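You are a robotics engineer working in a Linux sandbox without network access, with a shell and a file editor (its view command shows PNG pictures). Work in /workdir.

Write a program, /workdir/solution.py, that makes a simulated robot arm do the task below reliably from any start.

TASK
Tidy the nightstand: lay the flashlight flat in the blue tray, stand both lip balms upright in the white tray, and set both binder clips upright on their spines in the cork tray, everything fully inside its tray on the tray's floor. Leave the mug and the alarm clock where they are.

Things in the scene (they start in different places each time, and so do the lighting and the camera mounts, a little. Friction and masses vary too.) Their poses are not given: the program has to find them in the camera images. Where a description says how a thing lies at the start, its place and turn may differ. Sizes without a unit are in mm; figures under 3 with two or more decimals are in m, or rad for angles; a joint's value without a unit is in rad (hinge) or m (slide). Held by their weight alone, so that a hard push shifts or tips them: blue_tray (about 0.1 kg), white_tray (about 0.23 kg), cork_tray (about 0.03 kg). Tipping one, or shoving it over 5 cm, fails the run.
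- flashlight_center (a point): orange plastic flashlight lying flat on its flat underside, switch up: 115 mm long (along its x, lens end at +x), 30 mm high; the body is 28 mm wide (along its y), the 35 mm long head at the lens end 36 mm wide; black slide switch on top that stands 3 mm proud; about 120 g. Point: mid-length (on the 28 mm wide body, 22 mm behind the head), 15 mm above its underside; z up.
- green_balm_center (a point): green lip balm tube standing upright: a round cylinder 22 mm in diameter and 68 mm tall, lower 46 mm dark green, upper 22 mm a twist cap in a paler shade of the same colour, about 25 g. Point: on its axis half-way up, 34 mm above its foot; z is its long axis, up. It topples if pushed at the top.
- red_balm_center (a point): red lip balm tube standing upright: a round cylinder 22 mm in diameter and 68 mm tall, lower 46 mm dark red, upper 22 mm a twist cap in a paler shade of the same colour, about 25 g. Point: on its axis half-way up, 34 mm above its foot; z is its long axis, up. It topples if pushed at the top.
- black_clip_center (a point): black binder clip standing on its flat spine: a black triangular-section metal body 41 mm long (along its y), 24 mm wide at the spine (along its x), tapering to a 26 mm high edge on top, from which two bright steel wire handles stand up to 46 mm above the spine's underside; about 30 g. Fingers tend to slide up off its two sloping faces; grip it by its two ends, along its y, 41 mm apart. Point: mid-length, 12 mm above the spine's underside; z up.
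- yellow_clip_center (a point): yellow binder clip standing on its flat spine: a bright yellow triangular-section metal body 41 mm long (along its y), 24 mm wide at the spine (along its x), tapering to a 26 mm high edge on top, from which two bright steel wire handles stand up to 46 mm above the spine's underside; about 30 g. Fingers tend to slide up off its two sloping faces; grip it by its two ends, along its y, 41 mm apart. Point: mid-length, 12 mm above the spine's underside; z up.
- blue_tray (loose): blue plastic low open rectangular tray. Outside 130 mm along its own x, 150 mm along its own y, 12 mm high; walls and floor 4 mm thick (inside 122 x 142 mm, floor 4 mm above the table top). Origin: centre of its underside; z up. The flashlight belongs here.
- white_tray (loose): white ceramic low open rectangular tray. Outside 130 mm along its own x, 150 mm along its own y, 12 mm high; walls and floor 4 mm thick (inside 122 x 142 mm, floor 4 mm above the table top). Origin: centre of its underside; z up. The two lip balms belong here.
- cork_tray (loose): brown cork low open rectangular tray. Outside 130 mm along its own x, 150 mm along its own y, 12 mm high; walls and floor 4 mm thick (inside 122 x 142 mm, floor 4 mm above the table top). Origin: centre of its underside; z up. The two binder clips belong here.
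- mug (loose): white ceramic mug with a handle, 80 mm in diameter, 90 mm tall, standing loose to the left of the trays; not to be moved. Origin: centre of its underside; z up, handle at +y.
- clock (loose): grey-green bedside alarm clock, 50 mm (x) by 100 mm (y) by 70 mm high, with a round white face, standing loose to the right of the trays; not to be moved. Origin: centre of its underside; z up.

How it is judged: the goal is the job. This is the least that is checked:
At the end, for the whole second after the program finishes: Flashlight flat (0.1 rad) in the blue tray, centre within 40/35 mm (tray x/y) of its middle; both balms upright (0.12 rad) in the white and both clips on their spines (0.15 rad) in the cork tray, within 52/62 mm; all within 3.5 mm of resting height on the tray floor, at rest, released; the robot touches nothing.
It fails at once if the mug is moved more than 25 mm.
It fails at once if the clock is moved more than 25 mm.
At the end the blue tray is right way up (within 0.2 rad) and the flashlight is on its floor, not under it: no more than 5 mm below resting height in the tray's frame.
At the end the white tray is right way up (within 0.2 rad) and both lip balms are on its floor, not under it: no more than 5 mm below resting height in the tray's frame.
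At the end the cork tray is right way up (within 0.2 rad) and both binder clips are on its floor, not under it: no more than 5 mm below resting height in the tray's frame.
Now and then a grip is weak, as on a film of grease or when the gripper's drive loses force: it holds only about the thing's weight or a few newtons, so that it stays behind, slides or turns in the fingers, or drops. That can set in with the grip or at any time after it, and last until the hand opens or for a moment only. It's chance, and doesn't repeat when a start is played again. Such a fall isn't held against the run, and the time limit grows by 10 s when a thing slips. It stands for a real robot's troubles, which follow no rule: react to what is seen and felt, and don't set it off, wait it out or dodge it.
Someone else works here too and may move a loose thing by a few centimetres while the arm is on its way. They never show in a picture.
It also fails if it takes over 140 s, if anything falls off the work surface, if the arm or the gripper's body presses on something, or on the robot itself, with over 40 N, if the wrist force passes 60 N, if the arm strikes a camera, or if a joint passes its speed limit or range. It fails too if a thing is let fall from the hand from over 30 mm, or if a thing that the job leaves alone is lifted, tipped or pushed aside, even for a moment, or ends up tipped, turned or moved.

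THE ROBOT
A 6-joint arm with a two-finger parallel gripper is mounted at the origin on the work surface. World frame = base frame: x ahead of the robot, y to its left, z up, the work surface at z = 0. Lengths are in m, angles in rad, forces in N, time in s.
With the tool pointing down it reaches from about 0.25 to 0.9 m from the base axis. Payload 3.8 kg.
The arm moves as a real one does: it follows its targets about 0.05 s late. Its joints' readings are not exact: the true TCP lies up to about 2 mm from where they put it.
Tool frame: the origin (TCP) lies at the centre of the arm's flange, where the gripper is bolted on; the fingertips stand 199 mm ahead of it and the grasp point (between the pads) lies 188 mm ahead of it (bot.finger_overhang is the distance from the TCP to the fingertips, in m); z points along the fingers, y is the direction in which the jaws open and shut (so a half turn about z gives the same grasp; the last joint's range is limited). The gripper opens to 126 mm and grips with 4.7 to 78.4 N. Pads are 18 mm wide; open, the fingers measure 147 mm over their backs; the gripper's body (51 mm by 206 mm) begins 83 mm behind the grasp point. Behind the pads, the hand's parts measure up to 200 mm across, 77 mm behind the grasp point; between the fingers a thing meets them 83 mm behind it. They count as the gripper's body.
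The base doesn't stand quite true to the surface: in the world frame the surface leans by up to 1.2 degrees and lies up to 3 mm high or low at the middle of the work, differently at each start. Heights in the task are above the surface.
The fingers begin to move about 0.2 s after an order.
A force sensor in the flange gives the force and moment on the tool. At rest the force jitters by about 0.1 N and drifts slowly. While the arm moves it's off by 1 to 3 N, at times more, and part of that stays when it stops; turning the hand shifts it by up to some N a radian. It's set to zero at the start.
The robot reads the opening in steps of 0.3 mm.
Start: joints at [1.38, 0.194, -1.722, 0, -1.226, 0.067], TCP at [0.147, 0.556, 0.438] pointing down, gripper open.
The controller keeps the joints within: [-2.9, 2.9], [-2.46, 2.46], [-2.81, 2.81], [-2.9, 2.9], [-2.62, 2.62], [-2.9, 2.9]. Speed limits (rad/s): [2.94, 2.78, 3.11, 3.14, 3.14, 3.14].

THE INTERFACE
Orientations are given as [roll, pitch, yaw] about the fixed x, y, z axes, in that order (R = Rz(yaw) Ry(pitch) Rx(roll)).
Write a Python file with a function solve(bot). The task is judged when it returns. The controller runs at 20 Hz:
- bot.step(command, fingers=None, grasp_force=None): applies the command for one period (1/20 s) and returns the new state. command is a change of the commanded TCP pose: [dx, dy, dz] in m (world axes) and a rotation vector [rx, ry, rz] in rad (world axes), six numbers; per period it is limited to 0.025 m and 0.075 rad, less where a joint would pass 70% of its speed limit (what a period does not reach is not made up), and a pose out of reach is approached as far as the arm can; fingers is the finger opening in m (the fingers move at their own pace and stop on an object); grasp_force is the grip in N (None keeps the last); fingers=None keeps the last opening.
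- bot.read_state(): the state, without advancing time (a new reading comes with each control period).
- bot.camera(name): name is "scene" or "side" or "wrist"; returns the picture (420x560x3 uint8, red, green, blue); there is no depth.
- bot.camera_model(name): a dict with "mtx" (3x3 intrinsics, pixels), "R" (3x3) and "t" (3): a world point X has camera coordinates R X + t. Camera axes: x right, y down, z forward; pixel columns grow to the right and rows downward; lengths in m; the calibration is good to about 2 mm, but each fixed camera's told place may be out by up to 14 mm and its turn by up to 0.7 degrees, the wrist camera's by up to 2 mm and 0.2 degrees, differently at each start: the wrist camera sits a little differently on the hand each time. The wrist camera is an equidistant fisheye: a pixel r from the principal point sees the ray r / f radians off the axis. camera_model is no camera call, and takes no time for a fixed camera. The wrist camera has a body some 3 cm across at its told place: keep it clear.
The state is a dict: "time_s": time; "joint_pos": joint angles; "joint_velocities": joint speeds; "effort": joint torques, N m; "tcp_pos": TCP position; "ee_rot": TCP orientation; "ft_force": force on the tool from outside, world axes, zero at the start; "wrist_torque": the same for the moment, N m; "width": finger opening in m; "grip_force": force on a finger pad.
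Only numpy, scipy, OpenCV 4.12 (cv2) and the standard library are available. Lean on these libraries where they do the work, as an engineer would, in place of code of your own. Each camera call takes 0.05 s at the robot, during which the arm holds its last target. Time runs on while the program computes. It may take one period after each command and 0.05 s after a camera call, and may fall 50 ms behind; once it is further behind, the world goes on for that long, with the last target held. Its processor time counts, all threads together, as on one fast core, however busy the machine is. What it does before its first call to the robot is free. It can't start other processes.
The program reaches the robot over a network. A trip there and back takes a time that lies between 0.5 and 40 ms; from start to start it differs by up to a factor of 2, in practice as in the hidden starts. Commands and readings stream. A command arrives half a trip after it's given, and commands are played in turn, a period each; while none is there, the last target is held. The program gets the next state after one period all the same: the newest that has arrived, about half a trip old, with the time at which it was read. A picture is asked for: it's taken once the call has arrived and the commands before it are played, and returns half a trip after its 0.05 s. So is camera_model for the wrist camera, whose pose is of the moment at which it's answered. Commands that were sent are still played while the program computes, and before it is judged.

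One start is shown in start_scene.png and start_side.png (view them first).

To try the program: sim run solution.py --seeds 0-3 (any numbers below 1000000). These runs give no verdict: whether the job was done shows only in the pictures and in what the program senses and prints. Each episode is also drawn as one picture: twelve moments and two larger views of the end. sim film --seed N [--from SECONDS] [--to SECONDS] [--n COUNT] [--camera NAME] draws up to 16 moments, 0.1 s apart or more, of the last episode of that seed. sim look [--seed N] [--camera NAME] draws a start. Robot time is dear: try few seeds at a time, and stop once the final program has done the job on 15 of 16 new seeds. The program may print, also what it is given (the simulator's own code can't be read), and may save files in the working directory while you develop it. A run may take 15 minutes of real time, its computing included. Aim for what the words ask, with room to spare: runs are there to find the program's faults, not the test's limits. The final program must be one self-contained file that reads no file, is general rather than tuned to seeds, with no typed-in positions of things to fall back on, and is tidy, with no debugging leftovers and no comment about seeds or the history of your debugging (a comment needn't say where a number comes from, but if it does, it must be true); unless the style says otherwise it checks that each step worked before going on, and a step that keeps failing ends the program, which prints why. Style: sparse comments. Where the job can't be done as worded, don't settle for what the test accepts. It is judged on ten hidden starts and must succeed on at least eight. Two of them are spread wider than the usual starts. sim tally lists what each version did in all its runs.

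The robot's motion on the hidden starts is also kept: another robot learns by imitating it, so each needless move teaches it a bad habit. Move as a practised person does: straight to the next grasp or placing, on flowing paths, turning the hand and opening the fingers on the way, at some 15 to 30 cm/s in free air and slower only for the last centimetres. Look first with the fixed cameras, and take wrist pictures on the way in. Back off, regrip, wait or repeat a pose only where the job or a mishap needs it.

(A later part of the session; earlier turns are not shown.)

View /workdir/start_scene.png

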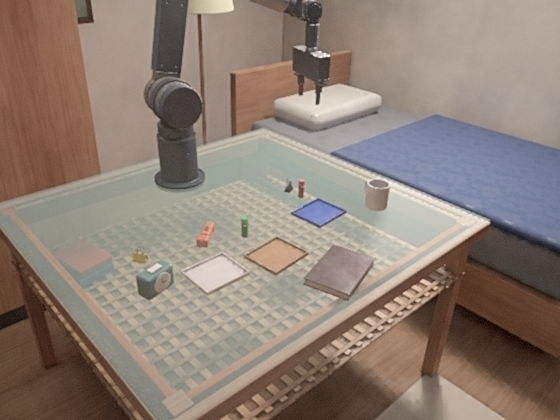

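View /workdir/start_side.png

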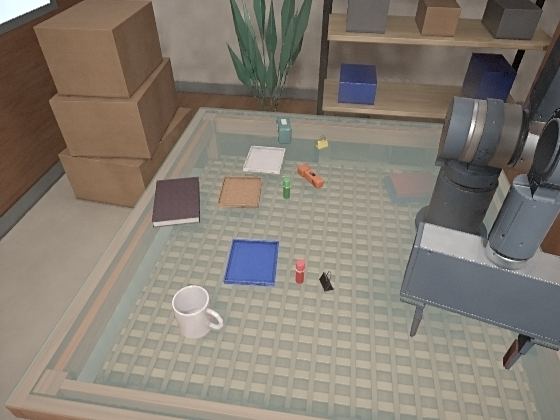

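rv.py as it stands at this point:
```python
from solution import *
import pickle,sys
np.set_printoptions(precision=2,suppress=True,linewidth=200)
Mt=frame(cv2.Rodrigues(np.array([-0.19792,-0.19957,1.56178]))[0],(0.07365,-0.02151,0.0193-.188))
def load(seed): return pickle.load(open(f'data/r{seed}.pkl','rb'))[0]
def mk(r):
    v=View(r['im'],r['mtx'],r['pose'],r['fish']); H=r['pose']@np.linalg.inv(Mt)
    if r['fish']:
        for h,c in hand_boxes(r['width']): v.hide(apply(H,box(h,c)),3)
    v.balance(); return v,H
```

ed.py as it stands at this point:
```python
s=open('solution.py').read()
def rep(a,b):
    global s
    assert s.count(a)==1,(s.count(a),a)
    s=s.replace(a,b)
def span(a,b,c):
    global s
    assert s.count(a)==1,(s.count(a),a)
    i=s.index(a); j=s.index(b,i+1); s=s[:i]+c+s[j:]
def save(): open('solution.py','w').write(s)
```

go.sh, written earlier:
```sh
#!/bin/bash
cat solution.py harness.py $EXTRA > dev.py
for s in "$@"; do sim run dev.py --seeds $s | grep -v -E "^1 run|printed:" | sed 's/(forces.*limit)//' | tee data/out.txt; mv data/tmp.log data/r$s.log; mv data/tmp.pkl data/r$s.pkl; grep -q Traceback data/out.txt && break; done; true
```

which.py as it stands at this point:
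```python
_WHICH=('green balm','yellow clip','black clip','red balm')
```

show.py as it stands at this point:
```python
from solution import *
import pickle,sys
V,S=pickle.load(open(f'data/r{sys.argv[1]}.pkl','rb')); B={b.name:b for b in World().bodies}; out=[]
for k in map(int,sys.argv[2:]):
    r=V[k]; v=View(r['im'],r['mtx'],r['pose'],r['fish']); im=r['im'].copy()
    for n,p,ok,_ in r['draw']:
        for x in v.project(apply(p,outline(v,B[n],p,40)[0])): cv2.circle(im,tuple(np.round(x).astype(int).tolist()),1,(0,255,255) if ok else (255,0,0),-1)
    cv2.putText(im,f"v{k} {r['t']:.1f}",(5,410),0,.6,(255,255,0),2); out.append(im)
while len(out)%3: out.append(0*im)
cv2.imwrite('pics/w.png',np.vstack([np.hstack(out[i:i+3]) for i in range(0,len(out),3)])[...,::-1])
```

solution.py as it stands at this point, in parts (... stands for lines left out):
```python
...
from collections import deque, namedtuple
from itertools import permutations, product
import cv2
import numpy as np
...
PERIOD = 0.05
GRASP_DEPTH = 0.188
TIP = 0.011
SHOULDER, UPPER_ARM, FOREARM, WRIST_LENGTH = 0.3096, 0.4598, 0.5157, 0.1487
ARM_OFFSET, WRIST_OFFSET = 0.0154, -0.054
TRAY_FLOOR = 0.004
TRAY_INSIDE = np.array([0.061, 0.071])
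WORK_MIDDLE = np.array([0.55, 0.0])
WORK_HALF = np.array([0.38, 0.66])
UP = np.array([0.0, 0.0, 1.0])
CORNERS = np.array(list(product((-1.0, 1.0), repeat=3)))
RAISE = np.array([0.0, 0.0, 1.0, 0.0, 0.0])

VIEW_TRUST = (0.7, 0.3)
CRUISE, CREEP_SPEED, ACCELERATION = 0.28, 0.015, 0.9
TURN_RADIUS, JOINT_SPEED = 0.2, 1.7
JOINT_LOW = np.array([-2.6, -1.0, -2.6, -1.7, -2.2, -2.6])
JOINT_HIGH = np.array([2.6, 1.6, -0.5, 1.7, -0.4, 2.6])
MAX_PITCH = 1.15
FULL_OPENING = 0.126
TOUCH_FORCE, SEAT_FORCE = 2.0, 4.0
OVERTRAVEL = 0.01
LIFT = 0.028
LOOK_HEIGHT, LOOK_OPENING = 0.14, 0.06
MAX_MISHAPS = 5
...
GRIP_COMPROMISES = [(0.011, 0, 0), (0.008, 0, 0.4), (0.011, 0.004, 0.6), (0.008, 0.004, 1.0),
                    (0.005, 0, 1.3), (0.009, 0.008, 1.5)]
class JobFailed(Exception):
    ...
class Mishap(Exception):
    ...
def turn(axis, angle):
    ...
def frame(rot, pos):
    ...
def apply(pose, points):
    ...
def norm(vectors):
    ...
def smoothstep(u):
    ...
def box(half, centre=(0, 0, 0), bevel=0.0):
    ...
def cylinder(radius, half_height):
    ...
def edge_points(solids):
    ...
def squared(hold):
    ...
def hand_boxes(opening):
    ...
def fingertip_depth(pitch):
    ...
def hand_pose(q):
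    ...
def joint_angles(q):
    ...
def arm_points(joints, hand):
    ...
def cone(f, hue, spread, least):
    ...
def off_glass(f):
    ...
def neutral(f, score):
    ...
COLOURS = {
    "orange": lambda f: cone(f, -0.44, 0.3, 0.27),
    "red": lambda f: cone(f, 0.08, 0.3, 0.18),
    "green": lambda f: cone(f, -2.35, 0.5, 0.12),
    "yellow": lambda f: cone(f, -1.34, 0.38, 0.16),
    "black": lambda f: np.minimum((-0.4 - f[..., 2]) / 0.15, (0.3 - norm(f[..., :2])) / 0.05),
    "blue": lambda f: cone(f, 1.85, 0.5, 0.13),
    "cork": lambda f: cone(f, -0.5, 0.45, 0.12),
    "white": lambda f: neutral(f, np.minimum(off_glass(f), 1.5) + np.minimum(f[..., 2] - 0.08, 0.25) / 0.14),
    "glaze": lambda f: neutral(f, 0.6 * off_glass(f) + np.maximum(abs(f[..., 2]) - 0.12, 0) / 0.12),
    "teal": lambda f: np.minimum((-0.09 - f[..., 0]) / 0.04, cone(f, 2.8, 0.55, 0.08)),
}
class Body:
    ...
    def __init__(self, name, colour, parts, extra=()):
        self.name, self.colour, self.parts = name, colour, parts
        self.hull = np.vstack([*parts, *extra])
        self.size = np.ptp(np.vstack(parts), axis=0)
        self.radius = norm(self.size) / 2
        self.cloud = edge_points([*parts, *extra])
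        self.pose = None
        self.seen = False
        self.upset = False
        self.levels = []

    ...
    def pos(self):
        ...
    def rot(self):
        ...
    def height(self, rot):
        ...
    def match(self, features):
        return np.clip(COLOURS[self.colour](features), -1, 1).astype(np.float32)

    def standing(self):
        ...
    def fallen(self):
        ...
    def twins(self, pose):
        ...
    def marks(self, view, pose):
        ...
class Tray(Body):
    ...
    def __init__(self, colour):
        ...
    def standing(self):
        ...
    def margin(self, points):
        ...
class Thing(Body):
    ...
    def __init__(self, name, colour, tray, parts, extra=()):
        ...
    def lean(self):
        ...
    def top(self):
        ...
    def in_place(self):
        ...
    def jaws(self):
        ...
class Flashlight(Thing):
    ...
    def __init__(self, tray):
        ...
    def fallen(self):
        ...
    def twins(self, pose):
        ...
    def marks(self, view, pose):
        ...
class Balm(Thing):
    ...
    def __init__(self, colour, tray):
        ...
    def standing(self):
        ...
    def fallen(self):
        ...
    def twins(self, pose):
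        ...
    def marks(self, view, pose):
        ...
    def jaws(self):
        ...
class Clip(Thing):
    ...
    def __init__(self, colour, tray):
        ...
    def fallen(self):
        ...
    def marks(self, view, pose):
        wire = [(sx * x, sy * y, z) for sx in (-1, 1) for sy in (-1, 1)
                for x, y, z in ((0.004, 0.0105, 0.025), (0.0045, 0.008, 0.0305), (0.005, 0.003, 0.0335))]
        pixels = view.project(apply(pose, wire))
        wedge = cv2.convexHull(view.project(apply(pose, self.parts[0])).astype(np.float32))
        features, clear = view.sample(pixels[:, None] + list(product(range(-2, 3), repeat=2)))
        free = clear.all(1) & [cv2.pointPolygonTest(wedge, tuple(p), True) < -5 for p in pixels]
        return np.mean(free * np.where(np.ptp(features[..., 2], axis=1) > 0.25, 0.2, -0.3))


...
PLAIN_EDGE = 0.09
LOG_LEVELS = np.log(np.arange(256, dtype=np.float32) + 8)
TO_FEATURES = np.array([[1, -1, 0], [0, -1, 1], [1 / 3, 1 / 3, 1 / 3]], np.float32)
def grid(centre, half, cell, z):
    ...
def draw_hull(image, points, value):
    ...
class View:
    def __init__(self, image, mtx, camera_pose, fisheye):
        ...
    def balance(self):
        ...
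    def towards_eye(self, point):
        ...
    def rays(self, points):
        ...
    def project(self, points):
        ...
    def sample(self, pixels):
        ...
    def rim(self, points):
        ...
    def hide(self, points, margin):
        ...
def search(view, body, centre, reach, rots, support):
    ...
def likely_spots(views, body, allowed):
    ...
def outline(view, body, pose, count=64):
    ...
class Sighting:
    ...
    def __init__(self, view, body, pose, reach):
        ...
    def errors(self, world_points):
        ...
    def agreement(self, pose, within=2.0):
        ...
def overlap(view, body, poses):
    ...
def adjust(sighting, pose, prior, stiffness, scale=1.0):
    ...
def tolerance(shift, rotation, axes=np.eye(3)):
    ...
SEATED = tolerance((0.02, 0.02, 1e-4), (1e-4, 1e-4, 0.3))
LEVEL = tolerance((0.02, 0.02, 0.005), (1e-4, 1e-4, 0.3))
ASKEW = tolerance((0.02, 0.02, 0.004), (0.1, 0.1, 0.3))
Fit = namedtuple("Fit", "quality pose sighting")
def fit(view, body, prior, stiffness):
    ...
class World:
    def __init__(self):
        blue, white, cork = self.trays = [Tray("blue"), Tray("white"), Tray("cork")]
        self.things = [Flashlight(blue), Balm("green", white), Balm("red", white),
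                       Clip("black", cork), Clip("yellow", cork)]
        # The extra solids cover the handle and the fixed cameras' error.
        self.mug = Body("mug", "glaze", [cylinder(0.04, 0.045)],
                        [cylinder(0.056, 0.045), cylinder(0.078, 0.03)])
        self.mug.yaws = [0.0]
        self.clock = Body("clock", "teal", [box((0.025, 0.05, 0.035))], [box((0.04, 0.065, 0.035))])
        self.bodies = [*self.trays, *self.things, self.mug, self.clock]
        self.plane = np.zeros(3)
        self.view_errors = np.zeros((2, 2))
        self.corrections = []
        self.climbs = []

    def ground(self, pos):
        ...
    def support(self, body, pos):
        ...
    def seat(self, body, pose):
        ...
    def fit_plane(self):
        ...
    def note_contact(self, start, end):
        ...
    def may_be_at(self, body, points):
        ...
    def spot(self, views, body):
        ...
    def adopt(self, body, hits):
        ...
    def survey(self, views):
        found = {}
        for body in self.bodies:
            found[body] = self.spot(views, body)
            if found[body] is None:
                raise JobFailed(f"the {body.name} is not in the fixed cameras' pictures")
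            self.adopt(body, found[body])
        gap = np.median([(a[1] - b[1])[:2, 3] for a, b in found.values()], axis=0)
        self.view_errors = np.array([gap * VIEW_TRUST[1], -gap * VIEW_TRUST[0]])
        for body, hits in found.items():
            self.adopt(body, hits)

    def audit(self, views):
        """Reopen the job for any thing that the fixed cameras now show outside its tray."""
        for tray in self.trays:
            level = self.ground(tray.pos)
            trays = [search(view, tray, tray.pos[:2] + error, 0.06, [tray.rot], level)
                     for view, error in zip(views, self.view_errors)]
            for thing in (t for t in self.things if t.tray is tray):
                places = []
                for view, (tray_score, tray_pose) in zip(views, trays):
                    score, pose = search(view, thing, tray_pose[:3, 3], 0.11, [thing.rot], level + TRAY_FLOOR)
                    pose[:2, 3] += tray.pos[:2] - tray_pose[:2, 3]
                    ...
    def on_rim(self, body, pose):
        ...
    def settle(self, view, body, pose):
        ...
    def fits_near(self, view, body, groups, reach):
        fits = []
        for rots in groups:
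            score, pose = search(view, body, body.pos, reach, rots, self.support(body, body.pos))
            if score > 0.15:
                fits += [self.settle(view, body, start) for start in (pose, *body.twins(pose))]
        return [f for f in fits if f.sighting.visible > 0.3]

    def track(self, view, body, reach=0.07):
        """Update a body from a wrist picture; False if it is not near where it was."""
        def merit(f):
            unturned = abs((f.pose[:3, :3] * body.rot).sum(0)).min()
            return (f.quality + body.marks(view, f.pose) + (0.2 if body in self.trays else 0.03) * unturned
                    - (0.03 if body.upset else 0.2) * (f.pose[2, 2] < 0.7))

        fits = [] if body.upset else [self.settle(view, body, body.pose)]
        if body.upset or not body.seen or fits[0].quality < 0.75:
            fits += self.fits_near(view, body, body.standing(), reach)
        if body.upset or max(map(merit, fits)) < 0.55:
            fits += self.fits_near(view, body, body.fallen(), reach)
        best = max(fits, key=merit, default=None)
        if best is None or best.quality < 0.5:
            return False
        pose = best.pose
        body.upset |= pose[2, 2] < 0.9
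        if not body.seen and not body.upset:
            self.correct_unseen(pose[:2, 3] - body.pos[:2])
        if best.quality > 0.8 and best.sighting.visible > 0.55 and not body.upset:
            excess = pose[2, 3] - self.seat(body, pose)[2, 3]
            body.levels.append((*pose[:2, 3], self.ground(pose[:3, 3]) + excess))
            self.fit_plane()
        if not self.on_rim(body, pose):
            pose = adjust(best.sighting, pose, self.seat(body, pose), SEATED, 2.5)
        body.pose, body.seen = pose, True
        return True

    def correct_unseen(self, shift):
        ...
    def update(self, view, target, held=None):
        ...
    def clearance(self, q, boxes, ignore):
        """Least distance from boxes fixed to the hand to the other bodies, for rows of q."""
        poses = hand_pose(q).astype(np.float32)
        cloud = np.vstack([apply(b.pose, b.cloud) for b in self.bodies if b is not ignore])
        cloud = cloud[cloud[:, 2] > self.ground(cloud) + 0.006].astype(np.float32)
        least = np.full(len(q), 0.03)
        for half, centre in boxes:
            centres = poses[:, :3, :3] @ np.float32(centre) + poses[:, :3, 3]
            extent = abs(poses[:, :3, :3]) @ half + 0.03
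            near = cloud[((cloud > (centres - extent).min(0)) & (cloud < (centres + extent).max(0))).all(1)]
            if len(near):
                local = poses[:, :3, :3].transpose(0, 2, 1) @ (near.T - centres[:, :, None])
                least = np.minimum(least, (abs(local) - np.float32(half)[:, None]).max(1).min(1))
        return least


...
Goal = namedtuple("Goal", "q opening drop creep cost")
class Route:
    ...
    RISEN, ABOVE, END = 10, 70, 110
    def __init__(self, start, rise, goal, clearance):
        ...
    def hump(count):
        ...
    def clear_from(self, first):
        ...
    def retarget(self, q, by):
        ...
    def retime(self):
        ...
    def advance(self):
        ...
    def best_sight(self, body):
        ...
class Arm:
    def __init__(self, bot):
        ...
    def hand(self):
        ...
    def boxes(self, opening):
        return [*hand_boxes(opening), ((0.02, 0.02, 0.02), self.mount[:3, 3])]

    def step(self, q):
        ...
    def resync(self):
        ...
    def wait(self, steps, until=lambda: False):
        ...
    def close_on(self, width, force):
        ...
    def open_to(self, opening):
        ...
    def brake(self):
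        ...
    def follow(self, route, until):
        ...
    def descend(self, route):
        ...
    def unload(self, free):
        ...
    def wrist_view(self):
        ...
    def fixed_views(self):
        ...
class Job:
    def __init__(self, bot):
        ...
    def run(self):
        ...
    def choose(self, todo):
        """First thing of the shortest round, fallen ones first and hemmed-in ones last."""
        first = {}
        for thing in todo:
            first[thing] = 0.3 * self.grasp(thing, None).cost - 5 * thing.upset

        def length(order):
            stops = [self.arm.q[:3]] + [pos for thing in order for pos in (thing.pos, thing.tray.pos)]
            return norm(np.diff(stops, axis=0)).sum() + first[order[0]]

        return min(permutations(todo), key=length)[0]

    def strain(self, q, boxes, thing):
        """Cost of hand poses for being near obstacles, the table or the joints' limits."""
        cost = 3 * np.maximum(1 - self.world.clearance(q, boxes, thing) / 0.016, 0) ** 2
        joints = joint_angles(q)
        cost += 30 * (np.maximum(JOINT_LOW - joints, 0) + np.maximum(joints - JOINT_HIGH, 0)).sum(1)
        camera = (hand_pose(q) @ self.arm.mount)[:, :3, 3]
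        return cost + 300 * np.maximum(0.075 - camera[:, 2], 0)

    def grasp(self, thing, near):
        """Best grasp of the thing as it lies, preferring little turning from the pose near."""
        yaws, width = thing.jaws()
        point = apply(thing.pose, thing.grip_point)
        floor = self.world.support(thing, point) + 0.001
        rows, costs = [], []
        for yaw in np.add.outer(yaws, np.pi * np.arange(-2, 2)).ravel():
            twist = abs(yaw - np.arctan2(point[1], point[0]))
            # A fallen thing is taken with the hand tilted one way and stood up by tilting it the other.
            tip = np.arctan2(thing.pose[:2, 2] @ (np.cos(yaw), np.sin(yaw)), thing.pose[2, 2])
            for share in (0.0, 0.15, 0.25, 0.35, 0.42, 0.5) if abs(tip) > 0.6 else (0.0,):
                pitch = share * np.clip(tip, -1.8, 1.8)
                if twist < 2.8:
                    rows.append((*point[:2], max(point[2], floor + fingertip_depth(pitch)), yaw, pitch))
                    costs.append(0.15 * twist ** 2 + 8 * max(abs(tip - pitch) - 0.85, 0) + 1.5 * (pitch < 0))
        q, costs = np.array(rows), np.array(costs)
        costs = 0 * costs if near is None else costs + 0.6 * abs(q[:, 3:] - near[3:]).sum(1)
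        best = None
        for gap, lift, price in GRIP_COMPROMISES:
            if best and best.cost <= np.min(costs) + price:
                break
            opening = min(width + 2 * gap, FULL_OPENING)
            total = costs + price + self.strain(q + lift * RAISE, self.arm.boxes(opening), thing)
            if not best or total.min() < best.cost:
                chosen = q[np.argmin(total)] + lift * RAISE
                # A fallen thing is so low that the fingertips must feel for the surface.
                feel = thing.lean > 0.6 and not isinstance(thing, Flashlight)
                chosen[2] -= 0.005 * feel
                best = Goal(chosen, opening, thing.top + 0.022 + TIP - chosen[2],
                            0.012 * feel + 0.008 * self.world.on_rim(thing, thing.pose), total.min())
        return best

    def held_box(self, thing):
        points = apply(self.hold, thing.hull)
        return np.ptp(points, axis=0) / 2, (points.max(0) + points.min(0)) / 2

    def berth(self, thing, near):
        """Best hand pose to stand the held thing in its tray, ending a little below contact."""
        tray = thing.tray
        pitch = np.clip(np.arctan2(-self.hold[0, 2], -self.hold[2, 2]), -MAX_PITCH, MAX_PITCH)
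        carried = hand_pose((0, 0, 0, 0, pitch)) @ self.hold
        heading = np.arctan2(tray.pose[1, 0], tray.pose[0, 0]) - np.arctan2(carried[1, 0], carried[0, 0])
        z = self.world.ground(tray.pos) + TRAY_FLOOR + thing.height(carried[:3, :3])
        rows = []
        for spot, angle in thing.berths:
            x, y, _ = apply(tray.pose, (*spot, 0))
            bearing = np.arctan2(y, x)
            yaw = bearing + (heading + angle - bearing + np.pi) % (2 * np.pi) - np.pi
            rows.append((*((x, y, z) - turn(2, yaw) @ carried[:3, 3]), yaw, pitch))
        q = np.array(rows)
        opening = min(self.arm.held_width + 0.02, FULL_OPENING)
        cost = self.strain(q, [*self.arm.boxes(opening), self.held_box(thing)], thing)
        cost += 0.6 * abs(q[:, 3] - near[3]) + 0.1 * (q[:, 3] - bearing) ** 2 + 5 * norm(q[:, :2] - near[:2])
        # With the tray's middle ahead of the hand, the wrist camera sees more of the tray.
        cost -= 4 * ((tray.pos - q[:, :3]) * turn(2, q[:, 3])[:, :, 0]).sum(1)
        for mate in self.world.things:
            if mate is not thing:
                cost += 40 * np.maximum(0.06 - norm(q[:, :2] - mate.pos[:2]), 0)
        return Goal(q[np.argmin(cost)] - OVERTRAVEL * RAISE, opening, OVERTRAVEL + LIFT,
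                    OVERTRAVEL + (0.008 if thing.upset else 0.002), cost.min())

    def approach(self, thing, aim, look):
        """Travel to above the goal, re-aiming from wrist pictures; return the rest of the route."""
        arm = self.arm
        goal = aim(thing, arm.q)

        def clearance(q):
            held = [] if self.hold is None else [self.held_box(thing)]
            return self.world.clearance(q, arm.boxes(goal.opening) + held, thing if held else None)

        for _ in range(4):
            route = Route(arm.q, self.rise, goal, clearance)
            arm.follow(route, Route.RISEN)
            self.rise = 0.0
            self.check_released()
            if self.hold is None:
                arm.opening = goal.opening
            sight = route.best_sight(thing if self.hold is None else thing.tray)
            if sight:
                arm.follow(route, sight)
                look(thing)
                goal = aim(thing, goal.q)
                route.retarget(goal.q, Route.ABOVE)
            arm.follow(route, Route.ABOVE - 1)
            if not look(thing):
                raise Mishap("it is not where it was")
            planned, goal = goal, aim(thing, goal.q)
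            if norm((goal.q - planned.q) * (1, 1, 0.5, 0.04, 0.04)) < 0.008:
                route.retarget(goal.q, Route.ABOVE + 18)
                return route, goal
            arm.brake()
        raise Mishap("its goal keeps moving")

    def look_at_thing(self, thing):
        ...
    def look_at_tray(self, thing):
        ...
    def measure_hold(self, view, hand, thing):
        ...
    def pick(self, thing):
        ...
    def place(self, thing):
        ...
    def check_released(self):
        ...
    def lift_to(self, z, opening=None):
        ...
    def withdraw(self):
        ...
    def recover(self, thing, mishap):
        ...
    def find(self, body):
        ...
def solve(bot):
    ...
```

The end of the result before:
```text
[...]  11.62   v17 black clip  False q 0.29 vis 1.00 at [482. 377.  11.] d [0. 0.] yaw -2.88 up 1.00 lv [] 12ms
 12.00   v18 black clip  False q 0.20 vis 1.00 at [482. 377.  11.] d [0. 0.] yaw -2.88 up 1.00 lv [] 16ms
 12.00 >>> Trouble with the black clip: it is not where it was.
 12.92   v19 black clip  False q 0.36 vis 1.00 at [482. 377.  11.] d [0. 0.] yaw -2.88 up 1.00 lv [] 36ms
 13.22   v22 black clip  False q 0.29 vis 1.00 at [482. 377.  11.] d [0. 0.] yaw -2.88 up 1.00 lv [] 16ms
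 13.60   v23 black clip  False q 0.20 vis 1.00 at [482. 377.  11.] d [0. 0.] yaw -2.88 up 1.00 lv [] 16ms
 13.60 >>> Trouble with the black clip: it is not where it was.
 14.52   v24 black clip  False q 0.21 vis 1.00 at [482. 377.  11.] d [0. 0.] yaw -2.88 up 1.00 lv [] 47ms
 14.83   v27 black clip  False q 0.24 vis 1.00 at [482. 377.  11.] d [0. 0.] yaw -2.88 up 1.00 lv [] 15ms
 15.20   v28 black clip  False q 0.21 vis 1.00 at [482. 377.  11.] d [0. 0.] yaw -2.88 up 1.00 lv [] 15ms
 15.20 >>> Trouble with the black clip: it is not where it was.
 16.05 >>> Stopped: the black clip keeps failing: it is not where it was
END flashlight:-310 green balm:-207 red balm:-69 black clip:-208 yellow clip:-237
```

```bash
cd /workdir; cp data/r1.pkl data/r901.pkl; python3 - <<'E'
from rv import *
B={b.name:b for b in World().bodies}
o=[]
for sd,k,n in ((1,3,'black clip'),(1,4,'black clip'),(1,8,'black clip')):
    r=load(sd)[k]; v,H=mk(r); f=v.features-v.glass
    g=np.repeat(np.clip(128+B[n].match(f)*127,0,255).astype('u1')[...,None],3,2); g[v.clear==0,2]=128
    c=lambda a:cv2.resize(a[120:280,240:400],None,fx=3,fy=3)
    o.append(np.vstack([c(r['im']),c(g)])); print(f[165:225:6,316].T)
cv2.imwrite('pics/w.png',np.hstack(o)[...,::-1])
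E
```

View /workdir/pics/w.png

```text
[[-0.07 -0.02 -0.    0.02  0.02  0.01  0.05  0.06  0.06  0.05]
 [ 0.03  0.01 -0.   -0.01 -0.02 -0.01 -0.01  0.01  0.02  0.03]
 [-0.1  -0.03 -0.03  0.09  0.07  0.02 -0.42 -0.56 -0.58 -0.65]]
[[ 0.02  0.04  0.03  0.02  0.02  0.01  0.01  0.01  0.02  0.02]
 [-0.02 -0.02 -0.    0.01  0.03  0.06  0.06  0.07  0.06  0.07]
 [ 0.11  0.1   0.12  0.07  0.08  0.07  0.29  0.26  0.23  0.2 ]]
[[-0.01 -0.01 -0.02 -0.02  0.01  0.   -0.01  0.03  0.02  0.01]
 [ 0.01  0.02  0.04  0.01  0.    0.    0.01  0.03  0.07  0.06]
 [ 0.02 -0.03 -0.14 -0.07  0.03  0.03  0.04 -0.6   0.23  0.19]]
```

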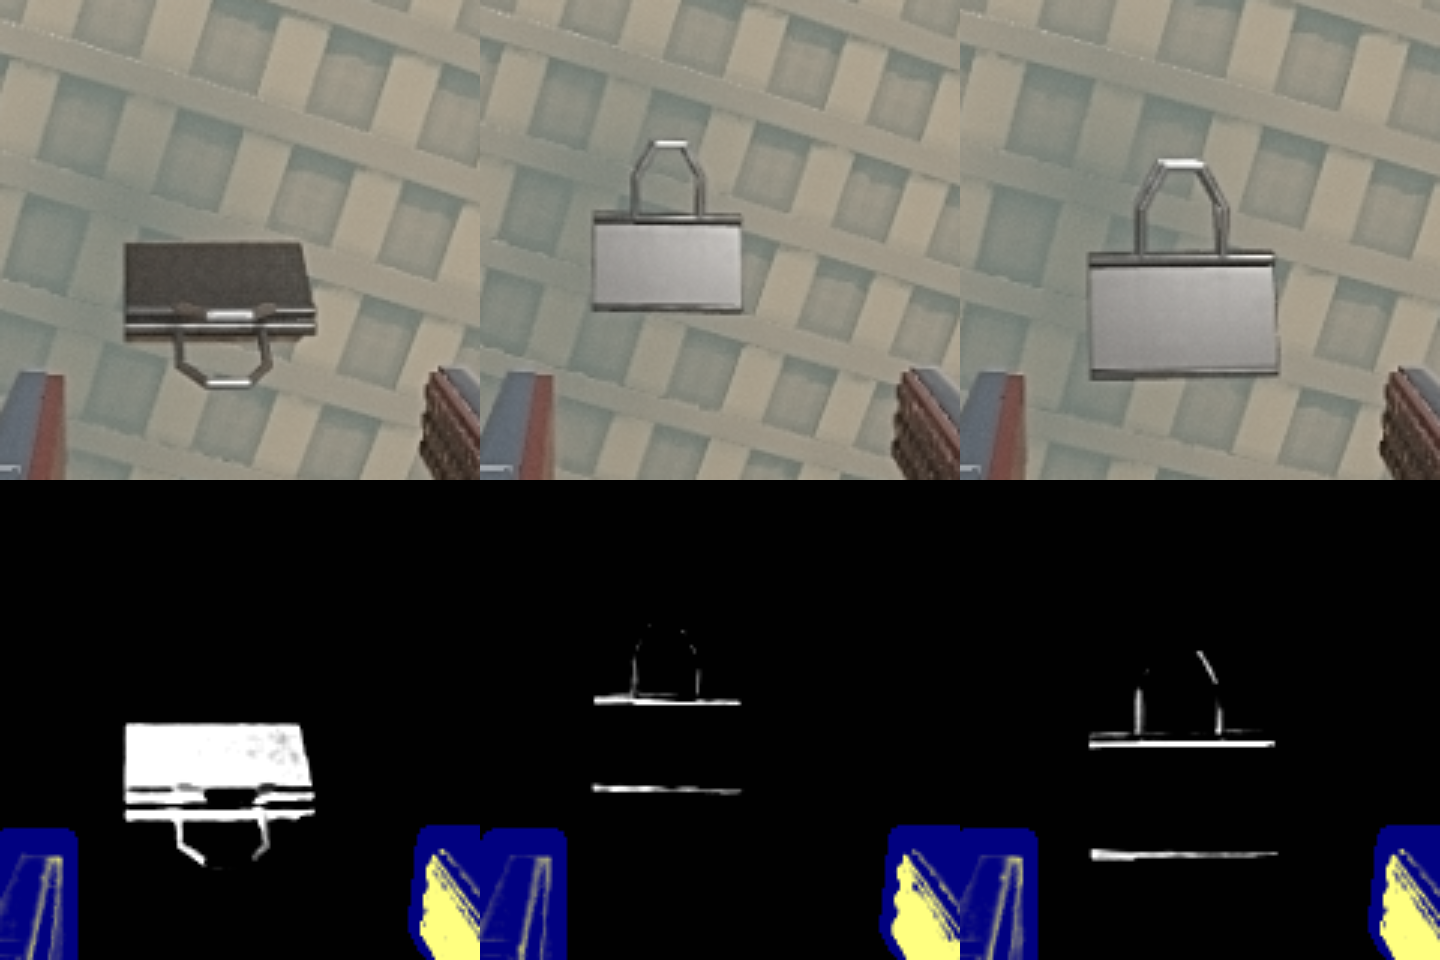

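```bash
cd /workdir; python3 - <<'E'
from ed import *
rep('''        return np.clip(COLOURS[self.colour](features), -1, 1).astype(np.float32)
''','''        score = COLOURS[self.colour](features)
        if self.glaring:
            score = np.maximum(score, COLOURS["glare"](features))
        return np.clip(score, -1, 1).astype(np.float32)
''')
rep("        self.upset = False\n        self.levels","        self.upset = False\n        self.glaring = False\n        self.levels")
rep('''    "teal":''','''    "glare": lambda f: neutral(f, off_glass(f) + np.maximum(abs(f[..., 2]) - 0.1, 0) / 0.15),
    "teal":''')
span("    def track(self","        def merit",'''    def best_fit(self, view, body, reach):
''')
rep('''        best = max(fits, key=merit, default=None)
        if best is None or best.quality < 0.5:
''','''        return max(fits, key=merit, default=Fit(0.0, None, None))

    def track(self, view, body, reach=0.07):
        """Update a body from a wrist picture; False if it is not near where it was."""
        best = self.best_fit(view, body, reach)
        if best.quality < 0.68:
            # A face that mirrors a lamp shows white whatever its colour.
            body.glaring = True
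            second = self.best_fit(view, body, reach)
            body.glaring = False
            best = second if second.quality > max(best.quality + 0.05, 0.65) else best
        if best.quality < 0.5:
''')
rep("((0.004, 0.0105, 0.025), (0.0045, 0.008, 0.0305), (0.005, 0.003, 0.0335))","((0.004, 0.009, 0.023), (0.0045, 0.007, 0.028), (0.005, 0.003, 0.033))")
save()
E
EXTRA="topple.py which.py" ./go.sh 1; cut -c1-190 data/r1.log | grep -v "tray  "
```

```text
seed 1: ran (79.29 s, 0.53 s of it while the program computed)
  peaks : {'wrist_N': 26.96, 'joint_speed': 0.54}
      6.47 >>> Trouble with the black clip: INJECTED.
     23.58 >>> Trouble with the yellow clip: INJECTED.
     42.10 >>> Trouble with the green balm: INJECTED.
     61.09 >>> Trouble with the red balm: INJECTED.
     77.80 >>> Done: everything was seen in its tray.
    END flashlight:13 green balm:25 red balm:28 black clip:31 yellow clip:10
seed 1 drawn, picture: /workdir/pics/film_40_1.png
  1.90   v2 black clip  True q 0.99 vis 1.00 at [488. 376.  11.] d [-3.7  0.4] yaw -2.84 up 1.00 lv [-1.6] 20ms
  2.42   v3 black clip  True q 0.96 vis 1.00 at [488. 376.  11.] d [-0.2  0.8] yaw -2.84 up 1.00 lv [-0.6] 4ms
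  2.42 GOAL [0.488 0.376 0.019 0.304 0.   ] open 0.063 cost 0.02
  3.12 DESCEND touch=False hand-goal [0.648 0.959 2.486] loads [-0.1  0.1  0.1  0.   0.4  0.4  0.5  0.3] q [0.488 0.376 0.019 0.304 0.   ] plane [-0.255  0.254 -1.534]
  3.52 PICKED black clip w 0.0409 f 10.0
  6.47 >>> Trouble with the black clip: INJECTED.
  8.04   v4 black clip  True q 0.73 vis 1.00 at [479. 377.  11.] d [-8.6  0.3] yaw -2.87 up -0.18 lv [] 64ms
  8.56   v5 black clip  True q 0.77 vis 1.00 at [480. 377.  11.] d [0.6 0.4] yaw -2.87 up -0.18 lv [] 48ms
  9.12   v6 black clip  True q 0.94 vis 1.00 at [478. 377.  11.] d [-1.6 -0.5] yaw -2.87 up -0.18 lv [] 31ms
  9.12 GOAL [0.486 0.379 0.009 0.273 0.612] open 0.063 cost 3.25
 11.12 DESCEND touch=True hand-goal [0.039 0.106 6.15 ] loads [15.9 16.  16.  16.  11.6  7.   4.4  1. ] q [0.486 0.379 0.023 0.273 0.612] plane [-0.255  0.254 -1.534]
 11.53 PICKED black clip w 0.0406 f 10.0
 13.95   v7 hold black clip q 0.95 vis 0.59 [-0.4 -0.4 -0.3] [ 0.    0.08 -0.  ] adopted [0. 0. 0.] [0. 0. 0.]
 14.57   v8 hold black clip q 0.90 vis 0.61 [-0.6 -0.4  0.1] [-0.    0.09 -0.  ] adopted [0. 0. 0.] [0. 0. 0.]
 14.57 GOAL [ 0.686  0.134  0.012  1.625 -1.14 ] open 0.061 cost 0.37
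 16.27 DESCEND touch=True hand-goal [-0.084  0.54   4.045] loads [-7.5 -7.1 -6.9 -7.3 -7.3 -7.   0.1  6.5] q [ 0.686  0.134  0.016  1.625 -1.14 ] plane [-0.255  0.254 -1.534]
 17.14   v9 black clip  True q 0.95 vis 0.38 at [685. 141.  16.] d [-0.3 -6.6] yaw -1.54 up 1.00 lv [] 36ms
 18.91   v10 yellow clip True q 0.98 vis 1.00 at [407. 169.  12.] d [-2.4 -0.5] yaw -0.51 up 1.00 lv [0.9] 19ms
 19.48   v11 yellow clip True q 0.96 vis 1.00 at [408. 169.  12.] d [1.3 0. ] yaw -0.49 up 1.00 lv [1.7] 4ms
 19.48 GOAL [0.408 0.169 0.02  2.65  0.   ] open 0.063 cost 0.77
 20.23 DESCEND touch=False hand-goal [-0.196  1.67   2.098] loads [-0.2  0.1  0.3  0.4  0.3  0.4  0.5  0.1] q [0.408 0.169 0.02  2.65  0.   ] plane [ 0.292 -1.695 -1.862]
 20.63 PICKED yellow clip w 0.0409 f 10.0
 23.58 >>> Trouble with the yellow clip: INJECTED.
 25.15   v12 yellow clip True q 0.97 vis 1.00 at [401. 163.  12.] d [-6.9 -5.5] yaw -0.49 up -0.18 lv [] 36ms
 27.62   v13 yellow clip True q 1.00 vis 1.00 at [397. 167.  12.] d [-4.5  3.7] yaw -0.49 up -0.18 lv [] 21ms
 28.24   v14 yellow clip True q 0.98 vis 1.00 at [395. 169.  12.] d [-1.9  2.3] yaw 2.68 up -0.18 lv [] 56ms
 28.24 GOAL [ 0.402  0.166  0.01  -0.467  0.735] open 0.063 cost 1.45
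 30.00 DESCEND touch=True hand-goal [0.693 0.351 6.739] loads [11.4 11.3 11.6 11.5 11.4  9.8  6.1  3.3] q [ 0.402  0.166  0.022 -0.467  0.735] plane [ 0.292 -1.695 -1.862]
 30.40 PICKED yellow clip w 0.0406 f 10.0
 33.22   v15 hold yellow clip q 1.00 vis 0.56 [-1.  -0.  -0.5] [-0.    0.01  0.  ] adopted [0. 0. 0.] [0. 0. 0.]
 33.22   v15 black clip  True q 0.74 vis 0.66 at [683. 143.  16.] d [-1.8  1.8] yaw -1.56 up 1.00 lv [] 4ms
 33.79   v16 hold yellow clip q 0.93 vis 0.56 [-1.   0.6 -0.7] [-0.    0.04  0.  ] adopted [0. 0. 0.] [0. 0. 0.]
 33.79 GOAL [ 0.689  0.076  0.013  1.632 -1.02 ] open 0.061 cost 0.16
 35.54 DESCEND touch=True hand-goal [0.383 0.8   2.307] loads [-6.1 -6.2 -6.5 -6.3 -6.6 -5.3  2.   4.5] q [ 0.689  0.076  0.016  1.632 -1.02 ] plane [ 0.292 -1.695 -1.862]
 36.36   v17 black clip  True q 0.85 vis 0.88 at [679. 140.  16.] d [-3.8 -3.1] yaw -1.60 up 1.00 lv [-6.9] 7ms
 36.36   v17 yellow clip True q 0.96 vis 0.36 at [681.  81.  16.] d [-8.1 -8.6] yaw -1.59 up 1.00 lv [] 34ms
 37.53   v18 yellow clip True q 0.91 vis 1.00 at [681.  84.  10.] d [-0.1  2.9] yaw -1.57 up 1.00 lv [-7.3] 8ms
 37.53   v18 green balm  True q 0.97 vis 0.47 at [504.  19.  31.] d [-2.6  0.8] yaw -3.08 up 1.00 lv [] 15ms
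 37.95   v19 yellow clip True q 0.97 vis 1.00 at [683.  82.  10.] d [ 2.2 -1.9] yaw -1.57 up 1.00 lv [-5.7] 7ms
 37.95   v19 green balm  True q 0.94 vis 1.00 at [507.  18.  32.] d [ 2.3 -1.8] yaw -3.03 up 1.00 lv [1.8] 8ms
 37.95 GOAL [0.507 0.018 0.04  1.571 0.   ] open 0.044 cost 0.35
 38.70 DESCEND touch=False hand-goal [0.456 1.571 2.271] loads [ 0.5 -0.1  0.2  0.5 -0.   0.3  0.6  0.9] q [0.507 0.018 0.04  1.571 0.   ] plane [ -3.006 -19.899  -2.757]
 39.10 PICKED green balm w 0.0215 f 10.0
 42.10 >>> Trouble with the green balm: INJECTED.
 43.17   v20 green balm  True q 1.00 vis 1.00 at [503.  -4.   9.] d [ -3.6 -21.5] yaw 1.56 up 0.00 lv [] 40ms
 43.64   v21 green balm  True q 1.00 vis 1.00 at [504.  -4.   8.] d [ 0.7 -0.6] yaw 1.56 up -0.00 lv [] 34ms
 44.31   v22 green balm  True q 1.00 vis 0.84 at [505.   0.   8.] d [1.1 4.5] yaw -1.58 up -0.00 lv [] 20ms
 45.78   v23 green balm  True q 0.98 vis 1.00 at [505.  -7.   8.] d [ 0.2 -6.6] yaw 1.56 up 0.00 lv [] 40ms
 48.15   v24 red balm    True q 0.59 vis 0.80 at [ 535. -117.   32.] d [3.9 0.1] yaw 2.98 up 1.00 lv [2.0] 12ms
 48.15   v24 green balm  True q 0.95 vis 1.00 at [504.   6.  10.] d [-0.6 12.8] yaw 1.56 up -0.00 lv [] 28ms
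 48.67   v25 red balm    True q 0.69 vis 0.66 at [ 535. -117.   33.] d [ 0.6 -0.5] yaw -3.12 up 1.00 lv [1.2] 11ms
 48.67   v25 green balm  True q 0.94 vis 1.00 at [505.   6.  10.] d [ 0.8 -0.5] yaw 1.56 up -0.00 lv [] 40ms
 48.67 GOAL [ 0.505 -0.002  0.009 -1.582  0.785] open 0.044 cost 0.75
 50.38 DESCEND touch=True hand-goal [0.683 0.231 6.599] loads [12.8 12.5 12.5 12.4 12.2  9.6  5.6  2.9] q [ 0.505 -0.002  0.02  -1.582  0.785] plane [ -2.049 -23.256  -7.243]
 50.77 PICKED green balm w 0.0215 f 10.0
 52.49   v26 hold green balm q 0.93 vis 0.55 [-1.  -0.1 -2.7] [-0.01 -0.02 -0.  ] adopted [0. 0. 0.] [0. 0. 0.]
 52.49   v26 flashlight  True q 1.00 vis 0.80 at [ 396. -398.   21.] d [4.5 5.8] yaw 0.99 up 1.00 lv [6.8] 43ms
 53.28   v27 hold green balm q 0.89 vis 0.55 [-0.9 -0.2 -3. ] [-0.   -0.02 -0.  ] adopted [0. 0. 0.] [0. 0. 0.]
 53.28   v27 flashlight  True q 1.00 vis 1.00 at [ 398. -399.   20.] d [ 1.8 -1.5] yaw 0.98 up 1.00 lv [6.4] 12ms
 53.28 GOAL [ 0.525 -0.207  0.037 -1.455 -0.787] open 0.042 cost -0.06
 54.83 DESCEND touch=True hand-goal [-0.129 -0.179  4.787] loads [-4.5 -4.6 -4.4 -4.7 -5.  -4.6  0.9 11.6] q [ 0.525 -0.207  0.042 -1.455 -0.787] plane [ -1.862 -24.693  -8.17 ]
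 55.70   v28 flashlight  True q 1.00 vis 1.00 at [ 398. -400.   20.] d [-0.4 -0.5] yaw 0.98 up 1.00 lv [6.6] 12ms
 55.70   v28 green balm  True q 0.81 vis 0.78 at [ 526. -214.   39.] d [0.2 5.3] yaw -3.08 up 1.00 lv [] 27ms
 56.52   v29 red balm    True q 0.95 vis 1.00 at [ 534. -120.   33.] d [-1.8 -2.3] yaw 3.12 up 1.00 lv [1.4] 4ms
 56.89   v30 red balm    True q 0.94 vis 1.00 at [ 532. -118.   33.] d [-1.1  1.4] yaw -3.14 up 1.00 lv [-0.4] 8ms
 56.89 GOAL [ 0.532 -0.118  0.041 -1.309  0.   ] open 0.044 cost 0.18
 57.69 DESCEND touch=False hand-goal [0.489 0.263 1.811] loads [-0.1  0.5  0.7  0.7  0.8  0.5  0.4  0.4] q [ 0.532 -0.118  0.041 -1.309  0.   ] plane [ -1.933 -29.76   -7.35 ]
 58.09 PICKED red balm w 0.0215 f 10.0
 61.09 >>> Trouble with the red balm: INJECTED.
 62.16   v31 red balm    True q 1.00 vis 1.00 at [ 535. -134.   10.] d [  3.  -15.7] yaw 1.86 up 0.00 lv [] 44ms
 62.48   v32 green balm  True q 0.84 vis 1.00 at [ 524. -213.   38.] d [-1.6  0.4] yaw -3.02 up 1.00 lv [-1.2] 8ms
 62.48   v32 red balm    True q 1.00 vis 1.00 at [ 536. -135.   10.] d [ 0.2 -0.8] yaw 1.85 up -0.00 lv [] 20ms
 63.05   v33 green balm  True q 0.83 vis 1.00 at [ 524. -212.   38.] d [-0.1  1.2] yaw -2.95 up 1.00 lv [] 8ms
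 63.05   v33 red balm    True q 0.98 vis 1.00 at [ 535. -131.   10.] d [-0.3  3.5] yaw 1.86 up 0.00 lv [] 30ms
 63.05 GOAL [ 0.538 -0.139  0.009 -1.286  0.393] open 0.044 cost 3.55
 64.90 DESCEND touch=True hand-goal [0.261 0.066 5.2  ] loads [16.3 16.5 16.2 16.2 16.4 12.1  7.8  3.7] q [ 0.538 -0.139  0.02  -1.286  0.393] plane [ -2.043 -28.222  -7.447]
 65.30 PICKED red balm w 0.0215 f 10.0
 67.97   v34 hold red balm q 0.90 vis 0.45 [ 1.4 -0.2 -1.7] [-0.   -0.01 -0.01] adopted [0. 0. 0.] [0. 0. 0.]
 67.97   v34 green balm  True q 0.87 vis 0.75 at [ 523. -214.   38.] d [-1.3 -1.9] yaw -2.91 up 1.00 lv [3.3] 8ms
 68.49   v35 hold red balm q 1.00 vis 0.45 [ 1.6 -0.3 -2.9] [-0.    0.01 -0.01] adopted [0. 0. 0.] [0. 0. 0.]
 68.49   v35 green balm  True q 0.95 vis 0.73 at [ 524. -213.   39.] d [1.5 0.6] yaw -2.92 up 1.00 lv [3.1] 4ms
 68.49 GOAL [ 0.524 -0.285  0.037  0.635 -1.15 ] open 0.042 cost 0.24
 69.99 DESCEND touch=True hand-goal [0.669 0.221 6.238] loads [-7.1 -6.9 -7.1 -7.1 -7.3 -7.2 -1.6  4.3] q [ 0.524 -0.285  0.043  0.635 -1.15 ] plane [ -1.979 -29.017  -7.718]
 70.81   v36 green balm  True q 0.94 vis 0.66 at [ 524. -214.   39.] d [-0.4 -0.7] yaw -2.91 up 1.00 lv [3.4] 8ms
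 70.81   v36 red balm    True q 0.87 vis 0.47 at [ 530. -281.   39.] d [-1.8 -1.3] yaw -3.03 up 1.00 lv [] 24ms
 72.13   v37 flashlight  True q 1.00 vis 0.63 at [ 396. -399.   21.] d [-1.9  0.6] yaw 0.99 up 1.00 lv [7.2] 8ms
 72.50   v38 flashlight  True q 0.98 vis 0.83 at [ 395. -401.   21.] d [-1.3 -2.1] yaw 0.98 up 1.00 lv [5.0] 8ms
 72.50 GOAL [ 0.392 -0.404  0.027  0.984  0.   ] open 0.050 cost 0.48
 73.15 DESCEND touch=False hand-goal [1.095 0.985 2.182] loads [0.4 0.1 0.4 0.3 0.7 0.8 1.1 0.8] q [ 0.392 -0.404  0.027  0.984  0.   ] plane [ -1.924 -29.358  -7.91 ]
 73.55 PICKED flashlight w 0.0281 f 15.0
 75.42   v39 hold flashlight q 0.91 vis 0.36 [-1.  -0.4  1.9] [-0.   -0.02 -0.01] adopted [0. 0. 0.] [0. 0. 0.]
 75.89   v40 hold flashlight q 0.86 vis 0.36 [ 0.3 -0.9 -0.3] [ 0.   -0.04 -0.01] adopted [0. 0. 0.] [0. 0. 0.]
 75.89 GOAL [ 0.679 -0.089  0.011  1.624 -0.002] open 0.048 cost 0.31
 76.44 DESCEND touch=True hand-goal [ 0.207  0.502 15.297] loads [-0.4 -1.  -2.1 -1.3 -1.  -0.  26.2 26.9] q [ 0.679 -0.089  0.027  1.624 -0.002] plane [ -1.912 -29.012  -7.993]
 77.67   v41 flashlight  True q 0.94 vis 1.00 at [678. -87.  15.] d [-1.  -0.8] yaw 1.61 up 1.00 lv [-2.7] 8ms
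 77.80 >>> Done: everything was seen in its tray.
END flashlight:13 green balm:25 red balm:28 black clip:31 yellow clip:10
```

View /workdir/pics/film_40_1.png

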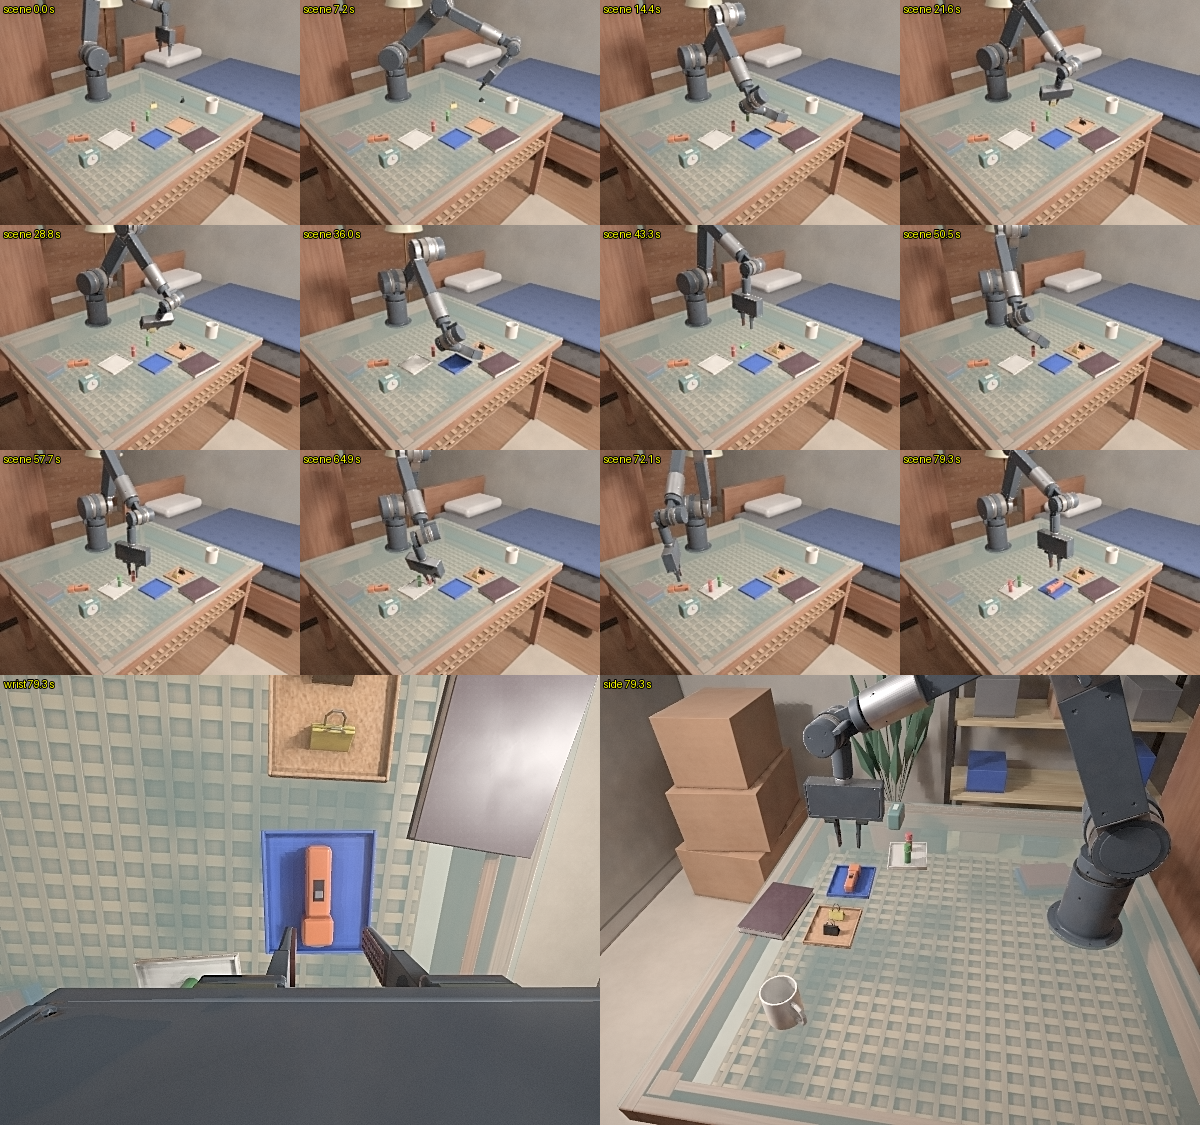

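```bash
cd /workdir; export OPENBLAS_NUM_THREADS=1; cp data/r1.pkl data/r902.pkl; python3 - <<'E'
from rv import *
B={b.name:b for b in World().bodies}
for k,r in enumerate(load(902)):
  for n,p,ok,_ in r['draw']:
    if 'balm' in n and abs(p[2,2])<.1:
      v,H=mk(r); b=B[n]; print(k,n,p[:3,2],b.marks(v,p),b.marks(v,b.twins(p)[0]),H[:3,2],H[:3,0])
E
python3 - <<'E'
from ed import *
rep("        if best.quality > 0.8 and best.sighting.visible > 0.55 and not body.upset:\n","""        steep = view.to_camera[2, 2] < -0.93 and view.towards_eye(pose[:3, 3])[2] > 0.8
        if steep and best.quality > 0.8 and best.sighting.visible > 0.55 and not body.upset:
""")
rep("        return [*hand_boxes(opening), ((0.02, 0.02, 0.02), self.mount[:3, 3])]\n",'''        """The wrist, the flange link, the camera and the hand."""
        return [((0.075, 0.085, 0.05), (0, 0, -GRASP_DEPTH - WRIST_LENGTH)),
                ((0.032, 0.032, 0.05), (0, 0, -GRASP_DEPTH - 0.05)),
                ((0.02, 0.02, 0.02), self.mount[:3, 3]), *hand_boxes(opening)]
''')
rep('''        for body, hits in found.items():
            self.adopt(body, hits)
''','''        for body, hits in found.items():
            self.adopt(body, hits)
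        self.map_clutter(views)

    def map_clutter(self, views):
        """Mark broad patches that both views show as neither glass nor a known body."""
        points = grid(WORK_MIDDLE, WORK_HALF, 0.015, CLUTTER_HEIGHT / 2)
        taken = np.all([norm(points - body.pos) > body.radius + 0.02 for body in self.bodies], axis=0)
        for view, error in zip(views, self.view_errors):
            features, clear = view.sample(view.project(points + np.append(error, 0)))
            taken &= clear & (off_glass(features) > 1)
        taken = cv2.dilate(cv2.erode(taken.astype(np.uint8), np.ones((5, 5)), borderValue=0), np.ones((7, 7)))
        self.clutter = points[taken > 0] + CLUTTER_HEIGHT / 2 * UP
''')
rep("        self.climbs = []\n","        self.climbs = []\n        self.clutter = np.zeros((0, 3))\n")
rep("np.vstack([apply(b.pose, b.cloud) for b in self.bodies if b is not ignore])","np.vstack([self.clutter, *(apply(b.pose, b.cloud) for b in self.bodies if b is not ignore)])")
rep("UP = np.array","CLUTTER_HEIGHT = 0.04\nUP = np.array")
rep("def grasp(self, thing, near):","def grasp(self, thing, near, loyalty):")
rep("costs = 0 * costs if near is None else costs + 0.6 * abs(q[:, 3:] - near[3:]).sum(1)","costs += loyalty * abs(q[:, 3:] - near[3:]).sum(1)")
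rep("0.3 * self.grasp(thing, None).cost","0.3 * max(self.grasp(thing, self.arm.q, 0.0).cost - 0.4, 0)")
rep("def berth(self, thing, near):","def berth(self, thing, near, loyalty):")
rep("cost += 0.6 * abs(q[:, 3] - near[3]) + 0.1 * (q[:, 3] - bearing) ** 2 + 5 * norm(q[:, :2] - near[:2])","cost += loyalty * (abs(q[:, 3] - near[3]) + 8 * norm(q[:, :2] - near[:2])) + 0.1 * (q[:, 3] - bearing) ** 2")
rep("aim(thing, arm.q)","aim(thing, arm.q, loyalty=0.6)")
rep("goal = aim(thing, goal.q)","goal = aim(thing, goal.q, loyalty=1.5)")
rep("goal, aim(thing, goal.q)","goal, aim(thing, goal.q, loyalty=2.5)")
save()
E
./go.sh 5 6 7 8 10 18
```

```text
20 green balm [-0.01 -1.    0.  ] 0.0 -0.2219196 [ 0.    0.01 -1.  ] [-0.    1.    0.01]
21 green balm [-0.01 -1.   -0.  ] 0.0 -0.23371205 [ 0.    0.19 -0.98] [-0.01  0.98  0.19]
22 green balm [ 0.01  1.   -0.  ] 0.0 -0.20634386 [ 0.    0.61 -0.8 ] [0.01 0.8  0.61]
23 green balm [-0.01 -1.    0.  ] -0.087498106 -0.1125019 [-0.   -0.53 -0.85] [ 0.01  0.85 -0.53]
24 green balm [-0.01 -1.   -0.  ] -0.066092946 -0.13390705 [-0.05  0.61 -0.79] [ 0.07 -0.79 -0.61]
25 green balm [-0.01 -1.   -0.  ] -0.04118658 -0.15881342 [ 0.01  0.69 -0.72] [-0.01 -0.72 -0.69]
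31 red balm [ 0.28 -0.96  0.  ] 0.0 -0.3 [ 0.  0. -1.] [ 0.26 -0.97 -0.  ]
32 red balm [ 0.28 -0.96 -0.  ] 0.0 -0.26123235 [-0.01  0.05 -1.  ] [ 0.27 -0.96 -0.05]
33 red balm [ 0.28 -0.96  0.  ] 0.0 -0.3 [-0.1   0.35 -0.93] [ 0.26 -0.89 -0.37]
seed 5: ran (34.51 s, 0.44 s of it while the program computed)
  peaks : {'wrist_N': 23.01, 'joint_speed': 0.33}
     33.08 >>> Done: everything was seen in its tray.
    END flashlight:6 green balm:21 red balm:23 black clip:30 yellow clip:30
seed 5 drawn, picture: /workdir/pics/film_41_5.png
seed 6: ran (33.0 s, 0.35 s of it while the program computed)
  peaks : {'wrist_N': 23.7, 'joint_speed': 0.38}
     31.55 >>> Done: everything was seen in its tray.
    END flashlight:12 green balm:20 red balm:26 black clip:18 yellow clip:24
seed 6 drawn, picture: /workdir/pics/film_42_6.png
seed 7: ran (32.98 s, 0.46 s of it while the program computed)
  peaks : {'wrist_N': 18.46, 'joint_speed': 0.4}
     31.55 >>> Done: everything was seen in its tray.
    END flashlight:13 green balm:29 red balm:28 black clip:26 yellow clip:30
seed 7 drawn, picture: /workdir/pics/film_43_7.png
seed 8: ran (33.59 s, 0.38 s of it while the program computed)
  peaks : {'wrist_N': 30.89, 'joint_speed': 0.34}; upsets: ['flashlight was moved 16 mm at 1.6 s']
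     32.13 >>> Done: everything was seen in its tray.
    END flashlight:13 green balm:29 red balm:30 black clip:32 yellow clip:28
seed 8 drawn, picture: /workdir/pics/film_44_8.png
seed 10: ran (33.89 s, 0.41 s of it while the program computed)
  peaks : {'wrist_N': 24.28, 'joint_speed': 0.38}
     32.38 >>> Done: everything was seen in its tray.
    END flashlight:10 green balm:22 red balm:22 black clip:21 yellow clip:21
seed 10 drawn, picture: /workdir/pics/film_45_10.png
seed 18: ran (34.62 s, 0.92 s of it while the program computed)
  peaks : {'wrist_N': 23.61, 'joint_speed': 0.4}; upsets: ['flashlight was moved 35 mm at 2.1 s']
     33.20 >>> Done: everything was seen in its tray.
    END flashlight:11 green balm:24 red balm:21 black clip:23 yellow clip:22
seed 18 drawn, picture: /workdir/pics/film_46_18.png
```

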